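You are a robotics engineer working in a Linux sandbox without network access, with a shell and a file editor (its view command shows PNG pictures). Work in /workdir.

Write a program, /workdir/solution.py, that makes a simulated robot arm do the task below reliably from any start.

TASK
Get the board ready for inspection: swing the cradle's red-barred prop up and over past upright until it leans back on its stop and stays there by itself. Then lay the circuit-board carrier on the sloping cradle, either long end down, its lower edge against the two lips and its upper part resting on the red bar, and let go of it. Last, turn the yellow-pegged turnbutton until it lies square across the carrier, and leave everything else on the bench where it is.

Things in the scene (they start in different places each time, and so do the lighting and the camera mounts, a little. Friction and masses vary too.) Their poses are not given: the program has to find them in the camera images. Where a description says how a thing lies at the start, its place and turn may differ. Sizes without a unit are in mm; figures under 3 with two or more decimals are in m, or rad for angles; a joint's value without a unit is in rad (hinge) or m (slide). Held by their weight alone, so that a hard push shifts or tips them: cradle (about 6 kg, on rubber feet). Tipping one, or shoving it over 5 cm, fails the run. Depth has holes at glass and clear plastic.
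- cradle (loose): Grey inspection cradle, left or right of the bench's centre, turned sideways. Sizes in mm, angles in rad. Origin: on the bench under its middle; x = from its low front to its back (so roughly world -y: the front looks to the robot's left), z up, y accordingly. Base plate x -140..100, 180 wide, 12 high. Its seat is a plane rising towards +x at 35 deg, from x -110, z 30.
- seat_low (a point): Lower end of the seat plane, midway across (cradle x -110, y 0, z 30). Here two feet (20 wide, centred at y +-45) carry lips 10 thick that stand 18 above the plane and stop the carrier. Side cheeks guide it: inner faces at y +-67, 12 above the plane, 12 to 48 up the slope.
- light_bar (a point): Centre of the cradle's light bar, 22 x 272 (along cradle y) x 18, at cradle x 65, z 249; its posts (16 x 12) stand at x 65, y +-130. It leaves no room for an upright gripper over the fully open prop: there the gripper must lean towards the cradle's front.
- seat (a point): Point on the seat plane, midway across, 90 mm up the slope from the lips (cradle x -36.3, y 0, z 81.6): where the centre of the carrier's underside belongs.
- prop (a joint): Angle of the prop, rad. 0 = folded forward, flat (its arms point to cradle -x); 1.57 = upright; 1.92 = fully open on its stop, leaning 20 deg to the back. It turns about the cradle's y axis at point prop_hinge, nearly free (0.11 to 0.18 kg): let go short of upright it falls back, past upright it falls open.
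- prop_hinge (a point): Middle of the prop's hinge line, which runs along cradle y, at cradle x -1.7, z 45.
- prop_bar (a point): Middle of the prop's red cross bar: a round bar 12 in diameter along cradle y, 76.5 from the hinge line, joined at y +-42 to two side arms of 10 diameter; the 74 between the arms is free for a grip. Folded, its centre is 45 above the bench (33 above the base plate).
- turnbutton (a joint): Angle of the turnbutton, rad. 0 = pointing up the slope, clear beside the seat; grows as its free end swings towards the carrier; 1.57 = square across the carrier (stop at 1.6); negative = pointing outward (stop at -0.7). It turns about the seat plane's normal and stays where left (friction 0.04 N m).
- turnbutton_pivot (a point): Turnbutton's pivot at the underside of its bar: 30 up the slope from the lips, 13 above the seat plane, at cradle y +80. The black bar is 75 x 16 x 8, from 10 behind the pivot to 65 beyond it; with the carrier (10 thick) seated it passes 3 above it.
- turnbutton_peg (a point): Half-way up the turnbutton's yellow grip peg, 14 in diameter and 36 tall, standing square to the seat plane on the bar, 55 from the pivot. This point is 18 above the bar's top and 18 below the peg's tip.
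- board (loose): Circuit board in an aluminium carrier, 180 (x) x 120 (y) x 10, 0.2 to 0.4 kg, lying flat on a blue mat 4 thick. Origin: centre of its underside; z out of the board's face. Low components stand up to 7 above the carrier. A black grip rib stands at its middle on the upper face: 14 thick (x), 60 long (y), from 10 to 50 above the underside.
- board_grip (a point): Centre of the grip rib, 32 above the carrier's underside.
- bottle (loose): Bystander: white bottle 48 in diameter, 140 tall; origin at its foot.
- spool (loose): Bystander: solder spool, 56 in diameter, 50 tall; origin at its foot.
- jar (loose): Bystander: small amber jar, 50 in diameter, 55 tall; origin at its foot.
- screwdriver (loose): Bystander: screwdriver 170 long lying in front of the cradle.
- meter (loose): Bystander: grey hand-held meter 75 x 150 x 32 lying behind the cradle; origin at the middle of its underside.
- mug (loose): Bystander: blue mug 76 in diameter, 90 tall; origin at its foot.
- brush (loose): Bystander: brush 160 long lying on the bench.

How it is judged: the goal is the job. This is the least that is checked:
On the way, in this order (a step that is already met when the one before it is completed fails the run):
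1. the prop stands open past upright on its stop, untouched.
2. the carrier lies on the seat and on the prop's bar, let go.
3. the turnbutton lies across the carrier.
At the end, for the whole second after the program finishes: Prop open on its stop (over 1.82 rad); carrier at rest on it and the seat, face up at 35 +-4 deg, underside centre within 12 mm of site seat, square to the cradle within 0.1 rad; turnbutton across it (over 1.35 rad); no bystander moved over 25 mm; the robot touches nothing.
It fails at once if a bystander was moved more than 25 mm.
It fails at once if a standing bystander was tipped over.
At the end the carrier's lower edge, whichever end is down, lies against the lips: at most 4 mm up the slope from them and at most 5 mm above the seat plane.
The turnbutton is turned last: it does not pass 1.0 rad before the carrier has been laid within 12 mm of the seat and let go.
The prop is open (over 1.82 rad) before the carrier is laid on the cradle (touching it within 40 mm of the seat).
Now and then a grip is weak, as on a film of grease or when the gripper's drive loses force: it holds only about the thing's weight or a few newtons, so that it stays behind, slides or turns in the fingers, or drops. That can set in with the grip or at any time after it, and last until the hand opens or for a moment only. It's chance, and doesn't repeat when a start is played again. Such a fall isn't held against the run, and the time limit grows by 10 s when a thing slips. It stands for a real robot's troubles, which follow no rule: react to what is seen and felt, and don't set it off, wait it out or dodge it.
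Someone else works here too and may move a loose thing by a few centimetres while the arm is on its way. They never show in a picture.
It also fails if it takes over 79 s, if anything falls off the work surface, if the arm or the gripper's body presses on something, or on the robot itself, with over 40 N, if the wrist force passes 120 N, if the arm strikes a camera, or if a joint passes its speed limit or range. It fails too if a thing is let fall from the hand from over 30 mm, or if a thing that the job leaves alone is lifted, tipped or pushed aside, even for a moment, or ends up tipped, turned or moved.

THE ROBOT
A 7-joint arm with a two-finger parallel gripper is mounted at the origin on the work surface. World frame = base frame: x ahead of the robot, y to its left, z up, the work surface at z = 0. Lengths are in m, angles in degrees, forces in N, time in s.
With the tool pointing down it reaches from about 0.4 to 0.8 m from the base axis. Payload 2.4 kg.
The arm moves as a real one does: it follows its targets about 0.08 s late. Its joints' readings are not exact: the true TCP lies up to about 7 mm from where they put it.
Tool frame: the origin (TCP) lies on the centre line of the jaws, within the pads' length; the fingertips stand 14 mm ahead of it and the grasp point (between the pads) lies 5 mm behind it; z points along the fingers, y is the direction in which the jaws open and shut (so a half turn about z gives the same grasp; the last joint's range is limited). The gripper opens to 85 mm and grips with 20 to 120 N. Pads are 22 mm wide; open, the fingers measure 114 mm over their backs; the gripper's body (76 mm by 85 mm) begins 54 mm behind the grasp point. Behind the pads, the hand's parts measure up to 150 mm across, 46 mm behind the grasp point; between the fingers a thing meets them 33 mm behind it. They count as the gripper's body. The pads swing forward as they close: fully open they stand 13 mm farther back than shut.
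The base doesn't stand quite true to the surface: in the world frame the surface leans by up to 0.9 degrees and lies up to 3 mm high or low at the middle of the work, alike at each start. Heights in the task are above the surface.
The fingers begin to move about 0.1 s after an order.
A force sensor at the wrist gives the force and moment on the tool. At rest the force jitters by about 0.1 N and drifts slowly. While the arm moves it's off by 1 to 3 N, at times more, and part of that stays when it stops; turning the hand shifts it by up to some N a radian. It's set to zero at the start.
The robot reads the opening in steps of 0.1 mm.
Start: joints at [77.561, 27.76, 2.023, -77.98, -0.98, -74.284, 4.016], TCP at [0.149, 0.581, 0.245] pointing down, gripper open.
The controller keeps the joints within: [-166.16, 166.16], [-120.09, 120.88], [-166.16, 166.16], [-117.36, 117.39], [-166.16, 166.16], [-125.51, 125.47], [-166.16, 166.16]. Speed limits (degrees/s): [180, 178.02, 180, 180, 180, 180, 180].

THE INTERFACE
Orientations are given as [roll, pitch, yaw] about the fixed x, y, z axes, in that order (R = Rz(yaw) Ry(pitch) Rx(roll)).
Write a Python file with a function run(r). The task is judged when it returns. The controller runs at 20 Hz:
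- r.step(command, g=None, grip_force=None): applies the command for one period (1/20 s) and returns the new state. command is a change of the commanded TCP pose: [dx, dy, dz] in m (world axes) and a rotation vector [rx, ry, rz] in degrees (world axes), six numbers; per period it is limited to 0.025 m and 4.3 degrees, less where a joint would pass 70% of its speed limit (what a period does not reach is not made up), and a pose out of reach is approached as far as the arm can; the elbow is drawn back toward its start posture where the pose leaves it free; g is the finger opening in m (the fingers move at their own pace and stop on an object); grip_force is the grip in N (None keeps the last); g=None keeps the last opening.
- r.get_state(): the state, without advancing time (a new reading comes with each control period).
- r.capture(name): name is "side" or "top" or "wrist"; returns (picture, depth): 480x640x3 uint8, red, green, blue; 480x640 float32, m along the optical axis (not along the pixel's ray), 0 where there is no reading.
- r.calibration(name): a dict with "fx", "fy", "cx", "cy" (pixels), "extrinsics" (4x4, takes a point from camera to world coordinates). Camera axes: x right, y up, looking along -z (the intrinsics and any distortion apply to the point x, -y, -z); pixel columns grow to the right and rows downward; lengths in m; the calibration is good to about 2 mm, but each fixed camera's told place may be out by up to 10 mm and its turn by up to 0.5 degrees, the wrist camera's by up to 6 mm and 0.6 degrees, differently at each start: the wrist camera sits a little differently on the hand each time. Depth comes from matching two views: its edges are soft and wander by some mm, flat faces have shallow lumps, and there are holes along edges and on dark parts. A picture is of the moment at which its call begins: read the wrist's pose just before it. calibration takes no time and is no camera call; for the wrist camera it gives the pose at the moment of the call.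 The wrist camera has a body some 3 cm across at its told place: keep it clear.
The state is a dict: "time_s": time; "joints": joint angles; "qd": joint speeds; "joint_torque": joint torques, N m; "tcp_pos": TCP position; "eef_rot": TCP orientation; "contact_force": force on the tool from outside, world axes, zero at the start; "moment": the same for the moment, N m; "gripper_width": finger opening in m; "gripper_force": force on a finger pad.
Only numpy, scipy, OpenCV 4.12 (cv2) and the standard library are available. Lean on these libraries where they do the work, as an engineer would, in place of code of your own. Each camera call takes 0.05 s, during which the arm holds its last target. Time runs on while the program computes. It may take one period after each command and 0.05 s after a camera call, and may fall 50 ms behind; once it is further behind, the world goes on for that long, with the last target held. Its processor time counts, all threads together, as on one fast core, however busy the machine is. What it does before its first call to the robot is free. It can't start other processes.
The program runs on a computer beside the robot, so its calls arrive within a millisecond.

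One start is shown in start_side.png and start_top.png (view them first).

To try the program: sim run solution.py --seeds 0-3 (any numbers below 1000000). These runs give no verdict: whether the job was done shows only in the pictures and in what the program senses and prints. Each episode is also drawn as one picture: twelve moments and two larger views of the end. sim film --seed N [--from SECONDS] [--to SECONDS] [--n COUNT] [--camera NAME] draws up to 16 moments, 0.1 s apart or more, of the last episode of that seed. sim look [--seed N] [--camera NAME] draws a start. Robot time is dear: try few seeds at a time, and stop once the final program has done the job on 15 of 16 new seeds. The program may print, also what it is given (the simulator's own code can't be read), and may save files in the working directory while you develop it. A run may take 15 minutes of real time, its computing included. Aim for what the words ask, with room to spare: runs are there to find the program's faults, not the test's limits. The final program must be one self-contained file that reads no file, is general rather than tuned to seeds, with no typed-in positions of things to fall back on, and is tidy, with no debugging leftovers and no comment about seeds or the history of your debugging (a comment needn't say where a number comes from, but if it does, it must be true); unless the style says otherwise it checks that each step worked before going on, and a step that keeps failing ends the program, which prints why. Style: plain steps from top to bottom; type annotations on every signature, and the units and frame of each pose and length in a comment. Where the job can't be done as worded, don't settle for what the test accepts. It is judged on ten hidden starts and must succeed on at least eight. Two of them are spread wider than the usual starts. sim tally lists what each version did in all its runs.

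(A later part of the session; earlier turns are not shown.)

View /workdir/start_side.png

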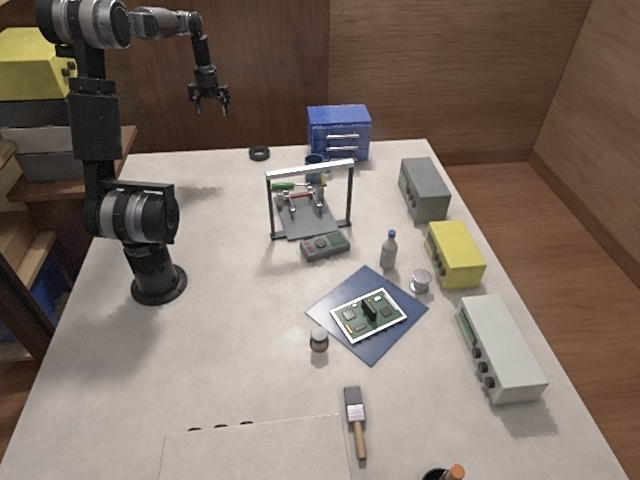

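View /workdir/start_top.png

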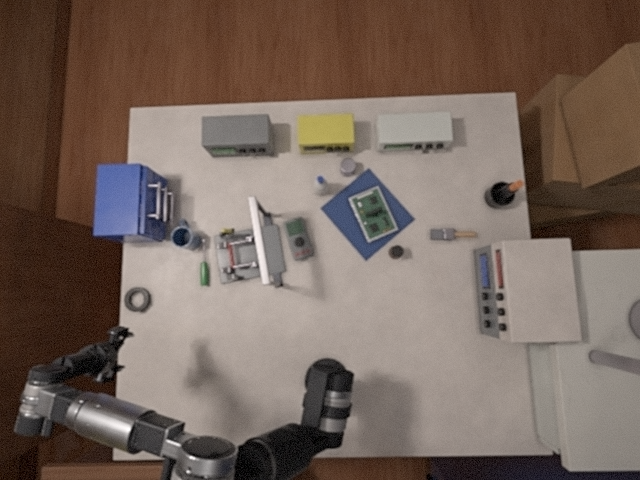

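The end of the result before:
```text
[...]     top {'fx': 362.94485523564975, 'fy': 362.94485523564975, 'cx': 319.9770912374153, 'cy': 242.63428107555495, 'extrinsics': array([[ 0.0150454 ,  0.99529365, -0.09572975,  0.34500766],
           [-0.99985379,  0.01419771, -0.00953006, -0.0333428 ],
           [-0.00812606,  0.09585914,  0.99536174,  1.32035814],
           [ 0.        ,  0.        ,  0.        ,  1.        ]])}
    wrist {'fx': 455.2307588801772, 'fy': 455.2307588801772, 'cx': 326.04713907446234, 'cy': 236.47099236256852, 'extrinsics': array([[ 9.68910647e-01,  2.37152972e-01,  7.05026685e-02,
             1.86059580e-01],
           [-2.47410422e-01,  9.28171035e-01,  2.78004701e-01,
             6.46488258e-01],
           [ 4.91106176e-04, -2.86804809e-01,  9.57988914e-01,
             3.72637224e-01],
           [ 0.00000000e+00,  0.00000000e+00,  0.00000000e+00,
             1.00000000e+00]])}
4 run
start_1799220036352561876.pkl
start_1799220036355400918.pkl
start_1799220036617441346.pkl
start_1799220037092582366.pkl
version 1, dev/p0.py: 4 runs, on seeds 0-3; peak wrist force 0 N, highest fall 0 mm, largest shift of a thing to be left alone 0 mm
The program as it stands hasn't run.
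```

```bash
cd /workdir; cat > dev/u.py <<'E'
import numpy as np, cv2, pickle, glob
def cloud(depth,cal):
    v,u=np.mgrid[:480,:640]
    p=np.stack([(u-cal['cx'])/cal['fx']*depth,-(v-cal['cy'])/cal['fy']*depth,-depth],-1)
    E=cal['extrinsics']; return p@E[:3,:3].T+E[:3,3]
def hmap(P,depth,lo=-0.02,hi=0.28):
    im=cv2.applyColorMap(np.clip((P[...,2]-lo)/(hi-lo)*255,0,255).astype(np.uint8),cv2.COLORMAP_TURBO)
    im[depth==0]=0; return im
E
cat > dev/v0.py <<'E'
from u import *
rows=[]
for f in sorted(glob.glob('../data/start*'))[:4:1][::3]:
    d=pickle.load(open(f,'rb'))
    for n,sl in [('top',np.s_[130:330,170:470]),('side',np.s_[150:350,200:500])]:
        (im,de),c=d[n]; P=cloud(de,c)
        rows.append(cv2.resize(np.hstack([im[...,::-1][sl],hmap(P,de,-.02,.15)[sl]]),None,fx=2,fy=2,interpolation=cv2.INTER_NEAREST))
cv2.imwrite('../pics/a.png',np.vstack(rows))
rows=[]
for f in sorted(glob.glob('../data/start*')):
    d=pickle.load(open(f,'rb'))
    (im,de),c=d['wrist']; P=cloud(de,c)
    rows.append(np.hstack([im[...,::-1],hmap(P,de,-.02,.32)]))
cv2.imwrite('../pics/b.png',np.vstack(rows))
E
cd dev; python3 v0.py
```

View /workdir/pics/a.png

View /workdir/pics/b.png

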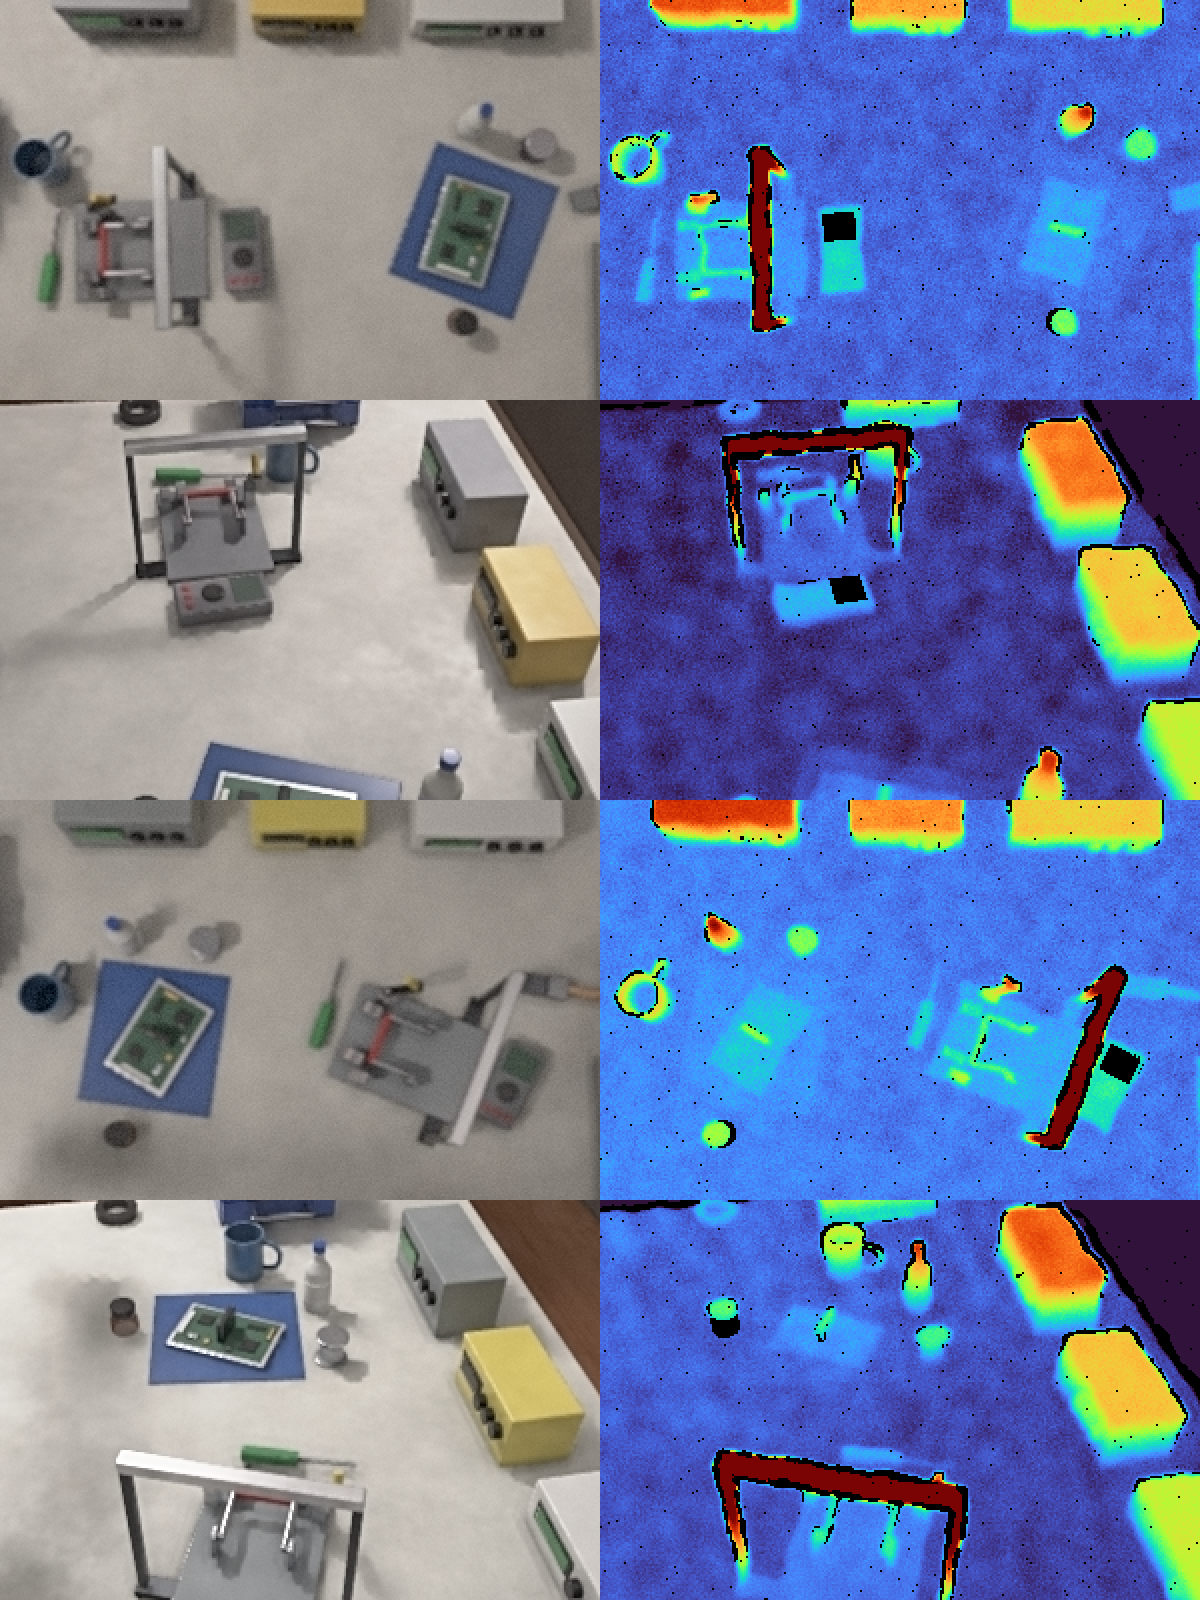

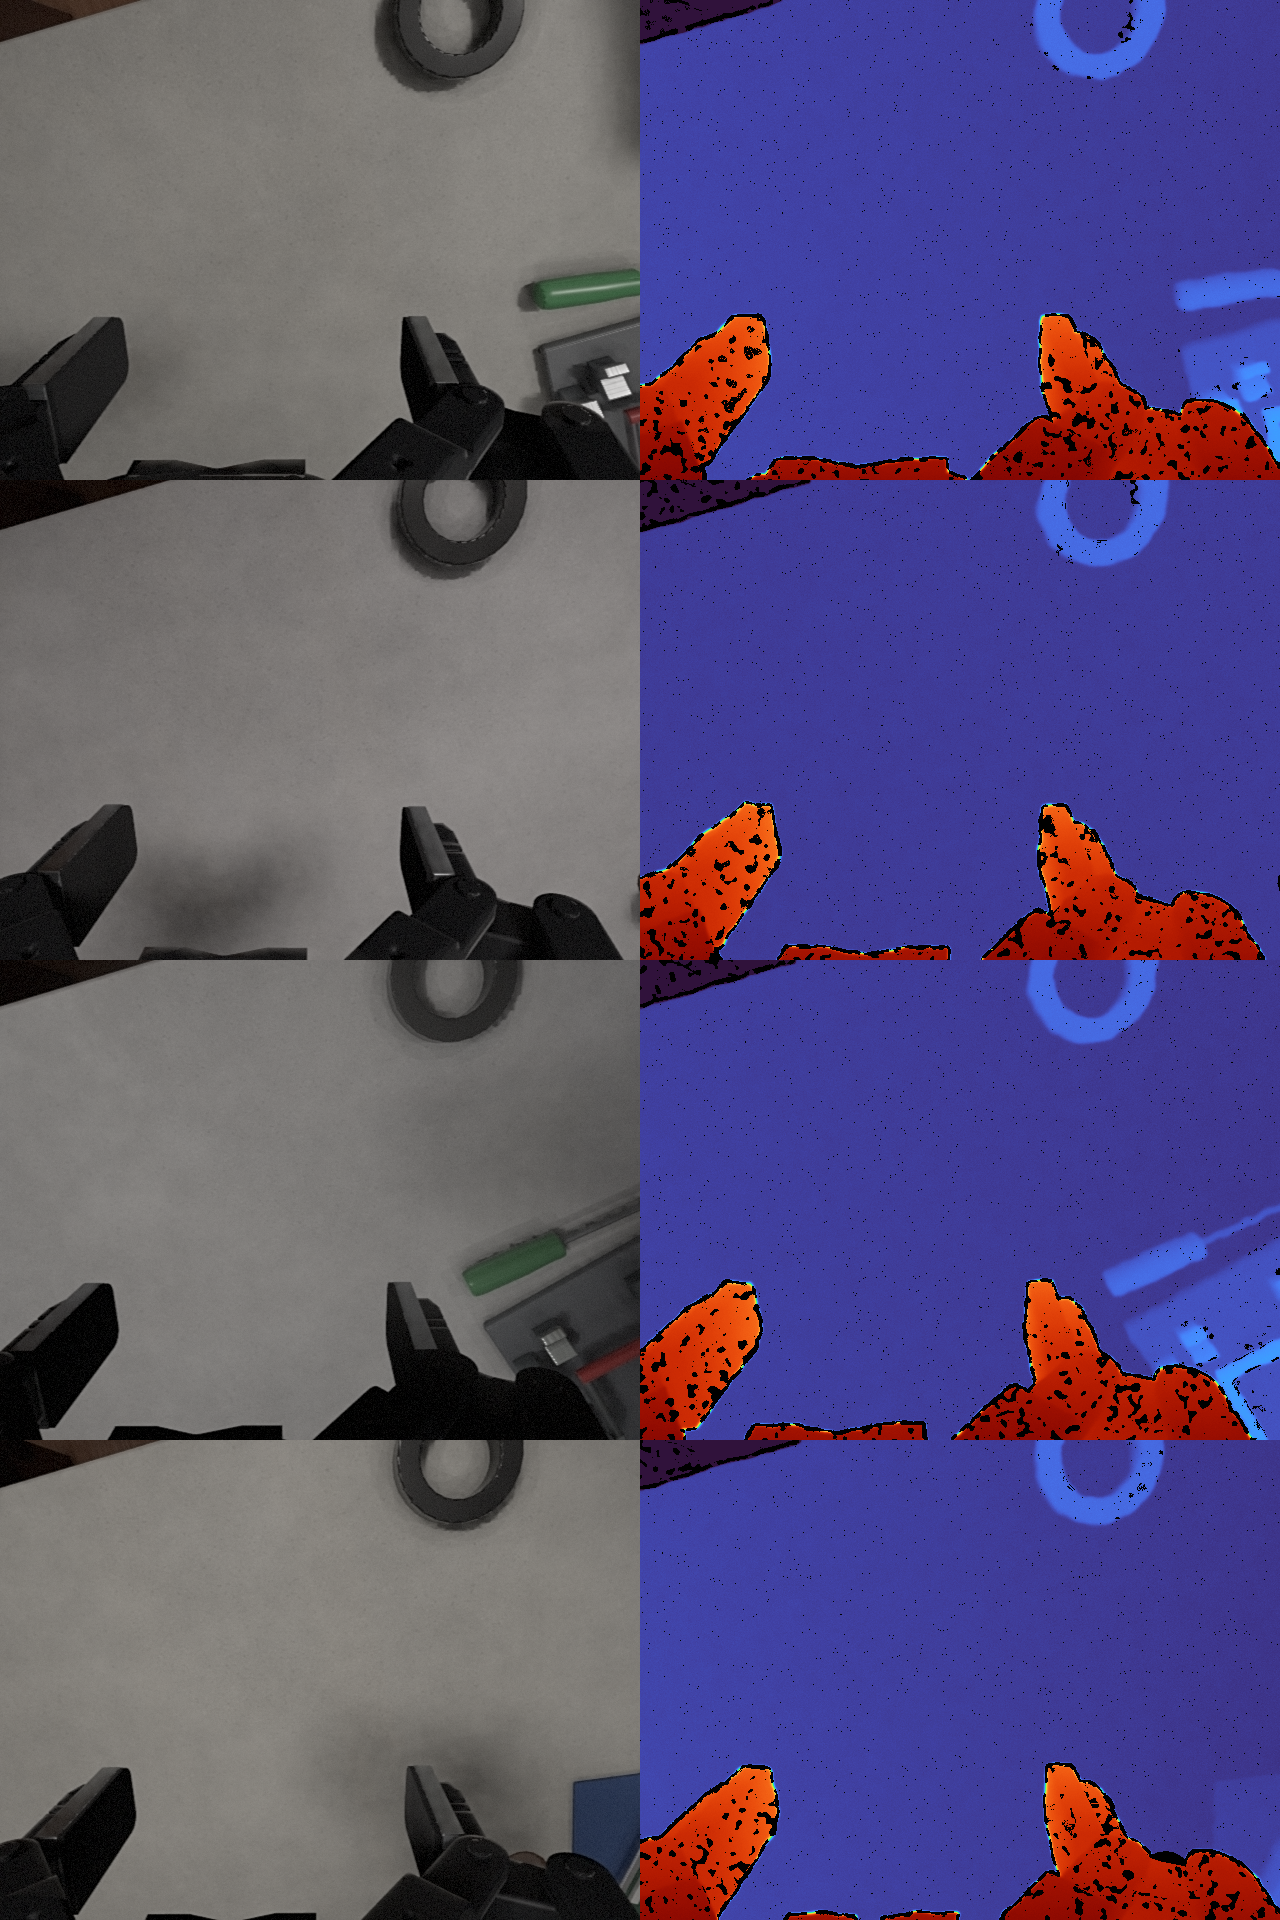

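```bash
cd /workdir; cat > dev/p1.py <<'E'
import numpy as np, pickle, time, cv2
from scipy.spatial.transform import Rotation as Ro
def cloud(depth,cal):
    v,u=np.mgrid[:480,:640]
    p=np.stack([(u-cal['cx'])/cal['fx']*depth,-(v-cal['cy'])/cal['fy']*depth,-depth],-1)
    E=cal['extrinsics']; return p@E[:3,:3].T+E[:3,3]
def run(r):
    log={'s':[],'c':[]}
    def pose():
        s=r.get_state(); return s['tcp_pos'].copy(),Ro.from_euler('xyz',s['eef_rot'],degrees=True)
    def step(c,g=None):
        s=r.step(c,g); log['s'].append((np.array(c),s))
    def cap(n,tag):
        s=r.get_state(); c=r.calibration(n); im,de=r.capture(n); log['c'].append((tag,n,s,c,im,de)); return im,de,c
    def move(p,R,g=None):
        p0,R0=pose(); rv=(R*R0.inv()).as_rotvec(degrees=True); d=p-p0
        n=int(max(np.linalg.norm(d)/0.3,np.linalg.norm(rv)/50,0.5)*20)+1
        u=(1-np.cos(np.linspace(0,np.pi,n+1)))/2
        for k in np.diff(u): step(np.r_[d*k,rv*k],g)
        for _ in range(8): step(np.zeros(6))
        p1,R1=pose(); print('err',np.round((p1-p)*1e3,1),np.round((R1*R.inv()).as_rotvec(degrees=True),2),np.round(r.get_state()['joints']),r.get_state()['contact_force'].round(1))
    cap('wrist','start'); cap('side','start')
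    im,de,c=cap('top','start'); P=cloud(de,c)
    ws=(de>0)&(P[...,0]>.25)&(P[...,0]<.85)&(abs(P[...,1])<.48)
    m=(ws&(P[...,2]>.225)&(P[...,2]<.29)).astype(np.uint8)
    n,l,st,_=cv2.connectedComponentsWithStats(m); q=P[l==1+st[1:,4].argmax()]
    ce=q.mean(0); ay=np.linalg.svd(q[:,:2]-ce[:2],full_matrices=False)[2][0]; ay*=np.sign(ay[0]); ax=np.array([ay[1],-ay[0]])
    o=np.r_[ce[:2]-.065*ax,0]; C=Ro.from_euler('z',np.arctan2(ax[1],ax[0]))
    f=cv2.GaussianBlur(im,(5,5),0).astype(float)
    m=(ws&(f[...,1]>1.12*f[...,0])&(f[...,1]>1.05*f[...,2])&(P[...,2]<.05)).astype(np.uint8)
    m=cv2.morphologyEx(m,cv2.MORPH_CLOSE,np.ones((7,7)))
    n,l,st,_=cv2.connectedComponentsWithStats(m); q=P[(l==1+st[1:,4].argmax())&(de>0)]
    b=q.mean(0); bx=np.linalg.svd(q[:,:2]-b[:2],full_matrices=False)[2][0]
    print(o,C.as_euler('xyz',degrees=True),b,bx); log['o']=(o,C,b,bx)
    def tool(lean): return C*Ro.from_euler('y',-lean,degrees=True)*Ro.from_euler('xyz',[180,0,90],degrees=True)
    p,R=pose(); move(p+[0.05,0,.1],R)
    move(o+C.apply([-.11,0,.33]),tool(0)); cap('wrist','high')
    move(o+C.apply([-.10,0,.19]),tool(10)); cap('wrist','mid')
    move(o+C.apply([-.085,0,.12]),tool(10),.04); cap('wrist','low')
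    move(o+C.apply([-.12,0,.19]),tool(35),.085); cap('wrist','lean');cap('top','lean');cap('side','lean')
    move(o+C.apply([-.12,0,.33]),tool(0))
    yaw=(np.degrees(np.arctan2(bx[1],bx[0])-np.arctan2(b[1],b[0]))+180)%180-90+np.degrees(np.arctan2(b[1],b[0]))
    R=Ro.from_euler('xyz',[180,0,yaw],degrees=True)
    move(np.r_[b[:2],.33],R)
    move(np.r_[b[:2],.2],R); cap('wrist','board')
    move(np.r_[b[:2],.11],R); cap('wrist','boardlow')
    pickle.dump(log,open(f'/workdir/data/ex_{time.time_ns()}.pkl','wb'))
E
sim run dev/p1.py --seeds 0-2
cat > dev/v1.py <<'E'
from u import *
for i,f in enumerate(sorted(glob.glob('../data/ex_*'))):
    L=pickle.load(open(f,'rb')); rows=[]
    for tag,n,s,c,im,de in L['c']:
        if n=='wrist' and tag!='start':
            rows.append(np.vstack([im[...,::-1],hmap(cloud(de,c),de,-.01,.13)]))
    cv2.imwrite(f'../pics/e{i}.png',np.vstack([np.hstack(rows[:3]),np.hstack(rows[3:])]))
E
cd dev; python3 v1.py
```

View /workdir/pics/e0.png

```text
seed 0: ran (13.55 s)
  peaks (forces smoothed over 0.04 s; joint_speed as a share of its limit): {'wrist_N': 2.04, 'joint_speed': 0.32}
  printed:
    [ 0.4415953  -0.22059969  0.        ] [   0.          0.       -111.673984] [0.47916922 0.2374969  0.02717506] [-0.8107365   0.58541124]
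    err [-0.4  0.5  0.8] [ 0.1  -0.01  0.06] [ 72.  27.   4. -64.  -2. -88.  -0.] [ 0.   0.  -0.1]
    err [0.4 0.5 0.4] [ 0.02  0.02 -0.01] [  9.  18. -25. -82.   8. -81.   6.] [ 1.1 -1.9 -0.1]
    err [ 1.1 -0.6  1. ] [-0.04 -0.21 -0.04] [ 11.  25. -21. -96.  -1. -63.  14.] [ 1.1 -2.  -0. ]
    err [-0.3  0.2 -0.7] [0.   0.08 0.  ] [   6.   29.  -17. -102.   -2.  -53.   14.] [ 1.2 -2.   0. ]
    err [-0.2 -0.9  0. ] [ 0.   -0.03 -0.1 ] [ 23.  34. -20. -93. -21. -72.  35.] [ 1.2 -2.1  0. ]
    err [ 0.3  1.6 -0.9] [0.01 0.09 0.17] [  2.  15. -13. -84.   3. -81.  10.] [ 1.4 -2.1 -0. ]
    err [-0.1 -1.7  1. ] [ 0.05 -0.11 -0.13] [ 24.  16.   8. -83.  -2. -82. -22.] [ 0.4 -0.1  0.2]
    err [-0.1  0.4  0.2] [0.04 0.02 0.01] [ 27.  21.   4. -94.  -2. -65. -23.] [ 0.4 -0.1 -0.1]
    err [-0.2 -0.  -0.3] [-0.01  0.03  0.01] [ 28.  28.   2. -99.  -1. -53. -23.] [ 0.7 -0.2  0.2]
seed 1: ran (12.7 s)
  peaks (forces smoothed over 0.04 s; joint_speed as a share of its limit): {'wrist_N': 2.11, 'joint_speed': 0.43}
  printed:
    [0.39859497 0.28967032 0.        ] [  0.           0.         -71.07238098] [ 0.51289565 -0.09365811  0.0056707 ] [-0.99628767 -0.08608651]
    err [-0.4  0.5  0.8] [ 0.1  -0.01  0.06] [ 72.  27.   4. -64.  -2. -88.  -0.] [-0.1  0.1  0.1]
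    err [0.  0.3 0.1] [ 0.01  0.02 -0.02] [ 58.  20. -10. -78.   3. -82.  30.] [-1.  0.  0.]
    err [ 0.5 -0.1  0.8] [ 0.06 -0.08 -0.03] [ 61.  28.  -9. -89.  -4. -69.  36.] [-0.9  0.1 -0.1]
    err [ 0.1  0.2 -0.5] [-0.04  0.02  0.01] [ 59.  31.  -8. -95.  -5. -59.  36.] [-1.  -0.1  0.3]
    err [ 0.  -0.6  0.1] [ 0.02 -0.01 -0.06] [ 70.  41.  -9. -78. -19. -87.  48.] [-1.2  0.5  0.2]
    err [-1.   1.1 -0.9] [-0.05  0.1   0.13] [ 56.  19.  -5. -79.   2. -82.  32.] [-0.9 -0.1 -0. ]
    err [ 0.7 -0.4  0.8] [-0.07  0.04 -0.06] [  9.  21. -22. -78.   8. -82.  73.] [-1.6  1.6 -0.1]
    err [ 0.8 -0.6  0.7] [-0.03 -0.14 -0.04] [  5.  24. -16. -92.   7. -64.  73.] [-1.5  1.4  0.1]
    err [-0.1  0.  -0.2] [ 0.    0.02 -0.01] [  2.  30. -11. -98.   7. -53.  73.] [-1.4  1.5 -0. ]
seed 2: ran (13.15 s)
  peaks (forces smoothed over 0.04 s; joint_speed as a share of its limit): {'wrist_N': 2.01, 'joint_speed': 0.34}
  printed:
    [ 0.40281424 -0.15976346  0.        ] [   0.            0.         -107.45909133] [0.55898596 0.16425471 0.02453752] [-0.78353946  0.62134202]
    err [-0.4  0.5  0.8] [ 0.1  -0.01  0.06] [ 72.  27.   4. -64.  -2. -88.  -0.] [ 0.1 -0.1  0.2]
    err [0.8 0.4 0.4] [ 0.01 -0.05 -0.01] [ 21.  11. -27. -91.   5. -79.  11.] [-0.5 -0.2  0.2]
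    err [ 0.1 -0.3  0.5] [-0.   -0.06 -0.05] [  22.   19.  -23. -105.   -3.  -61.   18.] [-0.5 -0.2  0.1]
    err [-0.5 -0.5 -0.6] [-0.03  0.09 -0.05] [  18.   24.  -22. -110.   -1.  -50.   17.] [-0.5 -0.3  0.2]
    err [ 0.2 -0.   0.1] [ 0.06 -0.05 -0.03] [  36.   30.  -24. -101.  -19.  -71.   39.] [-0.3 -0.1  0.1]
    err [ 0.1  1.3 -1.1] [-0.04  0.13  0.15] [ 16.   9. -19. -92.   3. -79.  14.] [-0.4 -0.3  0.1]
    err [-0.3 -0.9  1. ] [ 0.1  -0.05 -0.07] [ 17.  23.   3. -73.  -1. -84. -31.] [-0.1 -0.2  0. ]
    err [ 0.2 -0.3  0.2] [-0.01 -0.02 -0.03] [ 19.  28.   2. -85.  -1. -67. -31.] [-0.  -0.2  0.1]
    err [-0.   0.1 -0.1] [ 0.01  0.   -0.  ] [ 19.  33.   1. -90.  -1. -56. -31.] [-0.1 -0.1  0.1]
seed 0 drawn, picture: /workdir/pics/film_7_0.png
seed 1 drawn, picture: /workdir/pics/film_7_1.png
seed 2 drawn, picture: /workdir/pics/film_7_2.png
3 run
```

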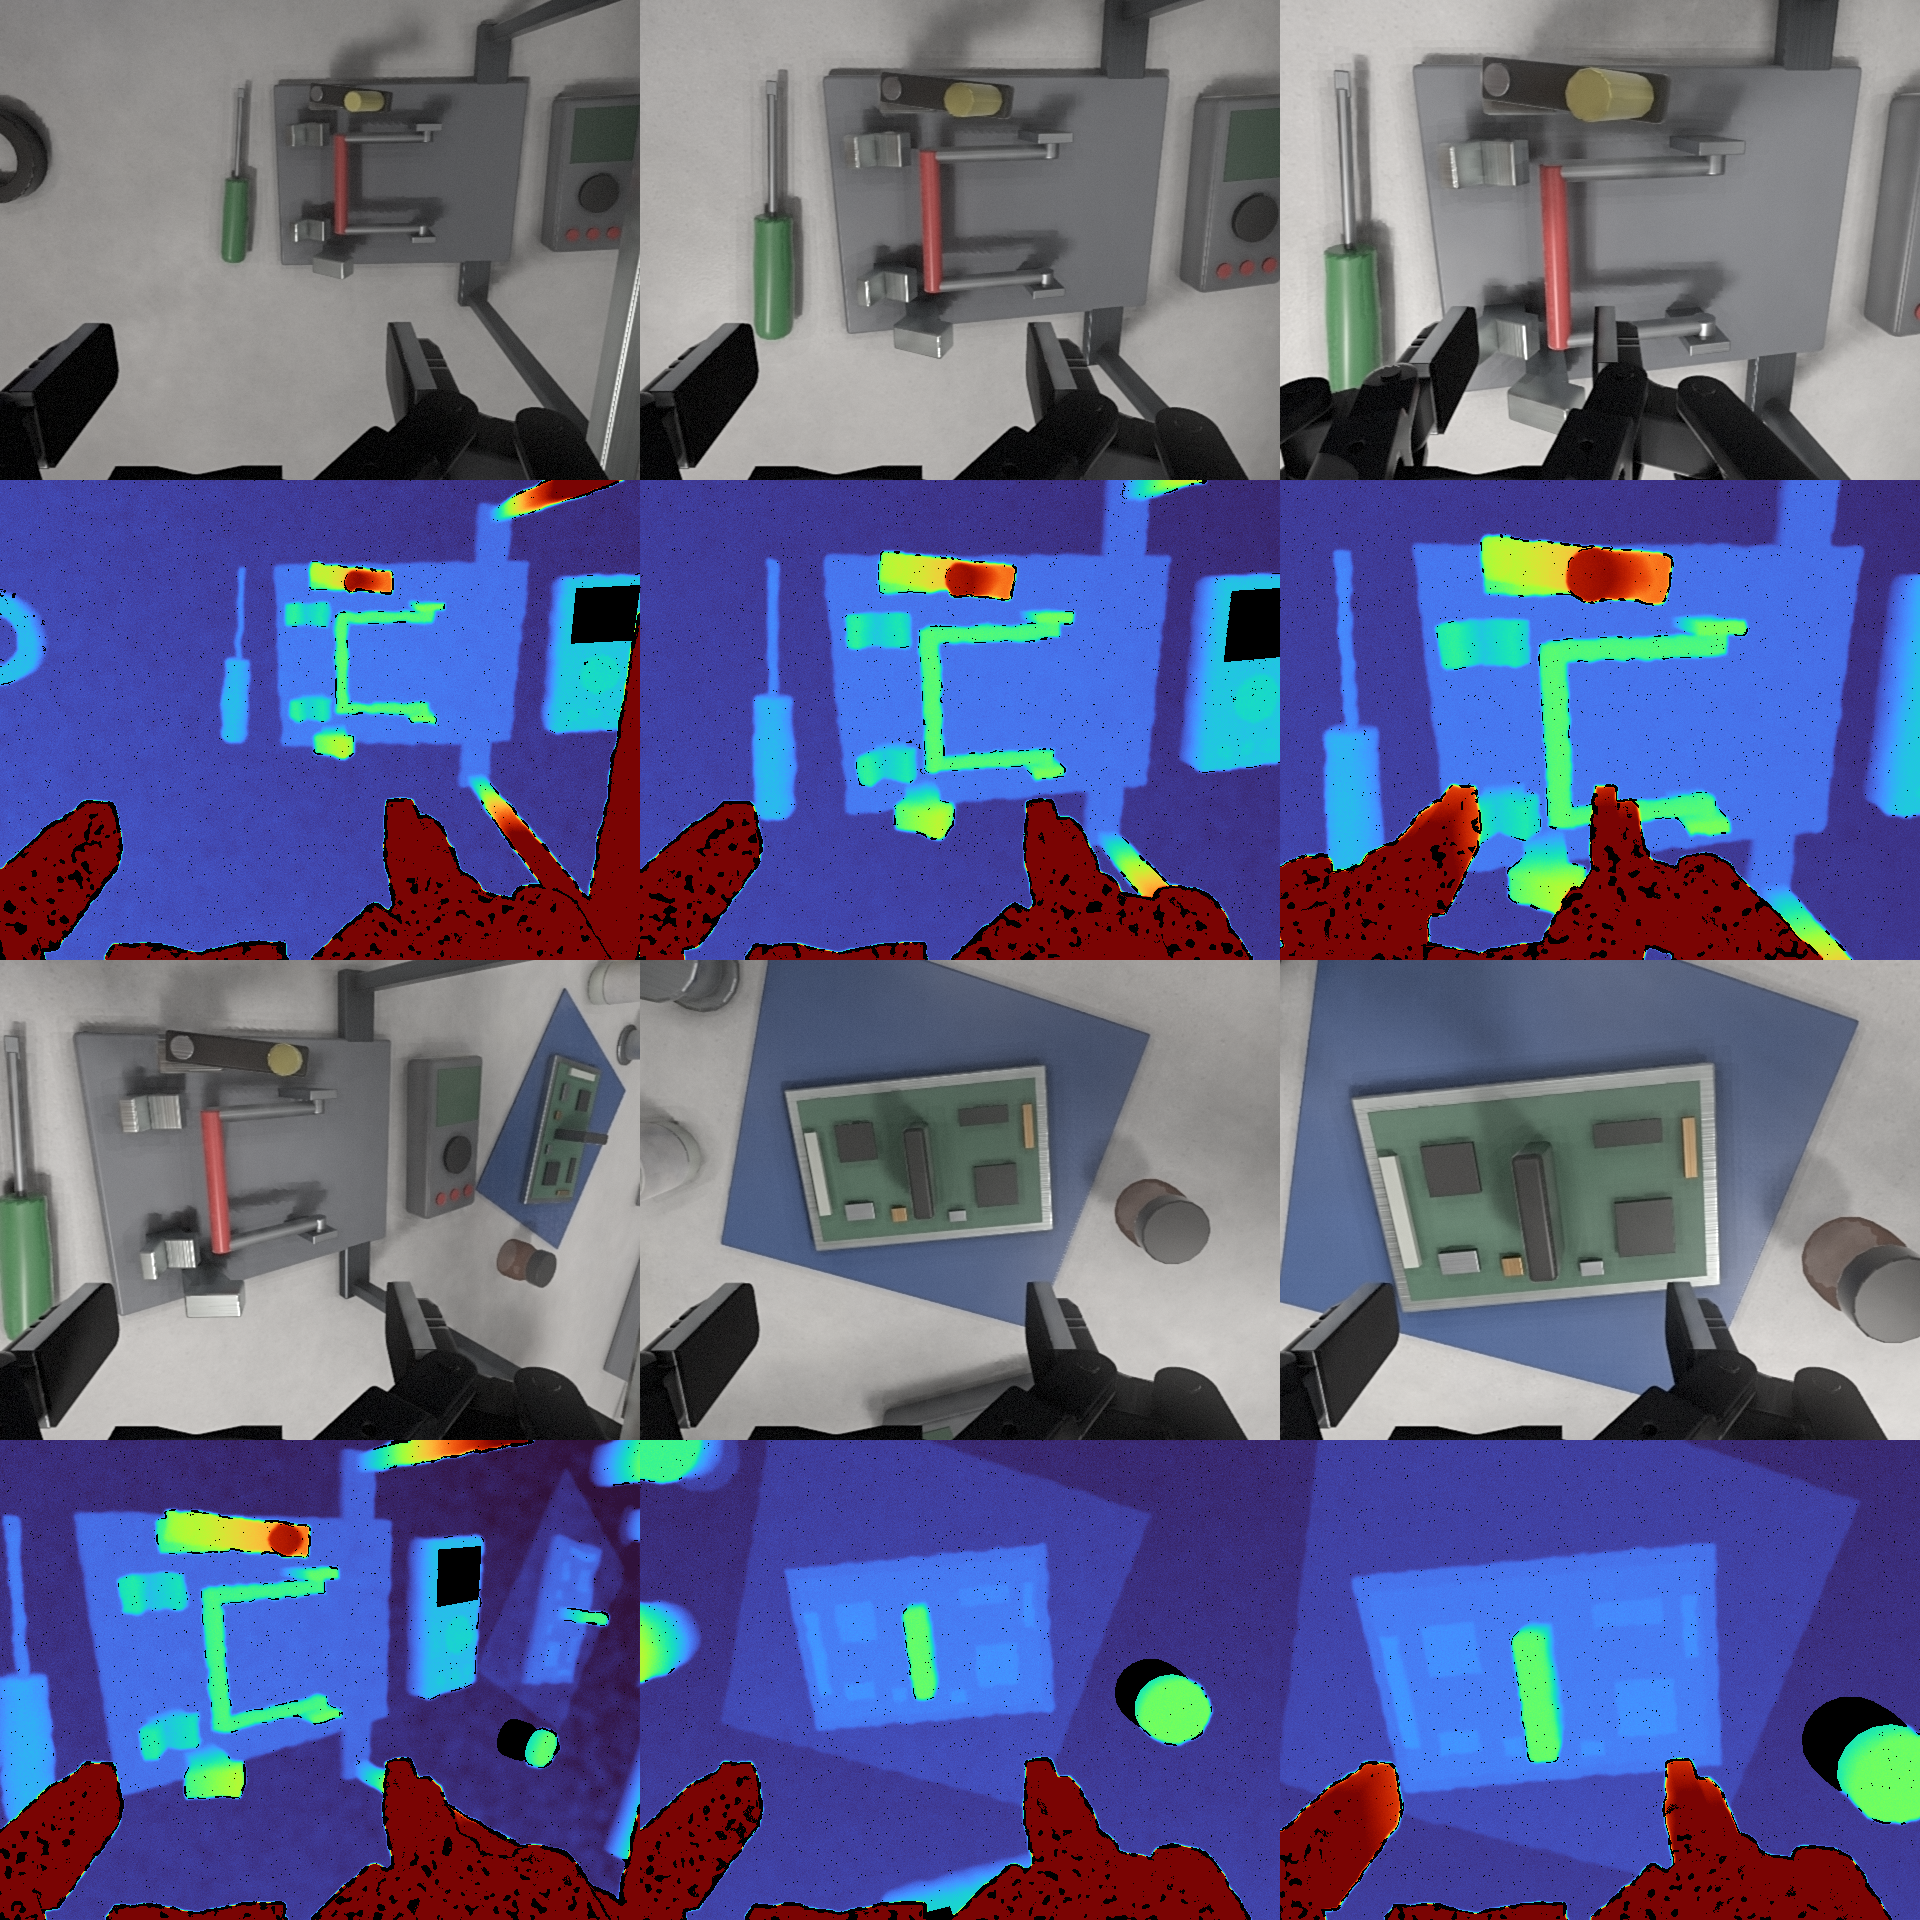

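```bash
cd /workdir/dev; cat > kin.py <<'E'
from u import *
from scipy.spatial.transform import Rotation as Ro
from scipy.optimize import least_squares
S=[s for f in sorted(glob.glob('../data/ex_*')) for c,s in pickle.load(open(f,'rb'))['s']][::4]
Q=np.radians([s['joints'] for s in S]); P=np.array([s['tcp_pos'] for s in S]); R=Ro.from_euler('xyz',[s['eef_rot'] for s in S],degrees=True)
import itertools
def fk(Q,x,sg):
    n=len(Q); Rr=Ro.identity(n); p=np.zeros((n,3))
    for i in range(7):
        p=p+Rr.apply(x[3*i:3*i+3]); a=np.zeros(3); a[2 if i%2==0 else 1]=sg[i]
        Rr=Rr*Ro.from_rotvec(Q[:,i:i+1]*a)
    return p+Rr.apply(x[21:24]),Rr
best=[]
for sg in itertools.product([1,-1],repeat=7):
    _,Rr=fk(Q,np.zeros(24),sg); D=Rr.inv()*R; best.append(((D*D.mean().inv()).magnitude().mean(),sg,D.mean().as_euler('xyz',degrees=True)))
best.sort(key=lambda t:t[0]); print(best[:3]); sg=best[0][1]
o=least_squares(lambda x:np.r_[(fk(Q,x,sg)[0]-P).ravel(),1e-4*x],np.zeros(24)); print(o.x.reshape(-1,3).round(4),abs(o.fun).max())
E
python3 kin.py
cat > f1.py <<'E'
from u import *
from scipy.spatial.transform import Rotation as Ro
rows=[]
for f in sorted(glob.glob('../data/start*')):
    d=pickle.load(open(f,'rb')); (im,de),c=d['wrist']; s=d['state']
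    R=Ro.from_euler('xyz',s['eef_rot'],degrees=True).as_matrix()
    T=np.eye(4);T[:3,:3]=R;T[:3,3]=s['tcp_pos']; print((np.linalg.inv(T)@c['extrinsics']).round(4))
    P=((cloud(de,c)-s['tcp_pos'])@R)[(de>0)&(de<.17)]*1e3
    o=np.full((400,1200,3),255,np.uint8)
    for p in P:
        if p[2]>-45:
            cv2.circle(o,(int(400+p[1]*5),int(100-p[2]*5)),0,(0,0,0))
            cv2.circle(o,(int((900 if p[1]<0 else 1100)+p[0]*5),int(100-p[2]*5)),0,(0,0,0))
    for x in [400-213,400+213,900-55,955,1045,1155]: cv2.line(o,(x,0),(x,400),(0,0,255))
    cv2.line(o,(0,95),(1200,95),(0,0,255))
    g=(255*(im[270:400,60:470,::-1]/255.)**.6).astype(np.uint8)
    rows.append(np.vstack([o[:340],cv2.resize(g,(1200,380))[:260]]))
cv2.imwrite('../pics/a.png',np.vstack([np.hstack(rows[:2]),np.hstack(rows[2:])]))
E
python3 f1.py | head -5
```

View /workdir/pics/a.png

View /workdir/pics/film_7_0.png

```text
[(np.float64(3.886013585104698e-16), (1, 1, 1, -1, 1, -1, 1), array([  0.        ,   0.        , 179.96508774])), (np.float64(0.15177411294198656), (1, 1, 1, -1, -1, -1, 1), array([ -1.47562686,   0.41930496, 179.33985176])), (np.float64(0.1962406158806261), (1, -1, 1, 1, -1, 1, 1), array([ -7.86826966,   0.28206932, 178.36744479]))]
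[[-0.     -0.      0.1338]
 [ 0.      0.0382  0.1338]
 [-0.      0.0382  0.2199]
 [ 0.     -0.0322  0.2199]
 [-0.     -0.0322  0.2033]
 [ 0.     -0.0231  0.2033]
 [ 0.     -0.0231  0.1502]
 [-0.     -0.      0.1502]] 2.199299991937369e-05
[[ 7.000e-04  9.586e-01  2.849e-01  7.260e-02]
 [ 1.000e+00 -5.000e-04 -7.000e-04  1.990e-02]
 [-5.000e-04  2.849e-01 -9.586e-01 -1.285e-01]
 [ 0.000e+00  0.000e+00  0.000e+00  1.000e+00]]
[[ 7.000e-04  9.586e-01  2.849e-01  7.260e-02]
```

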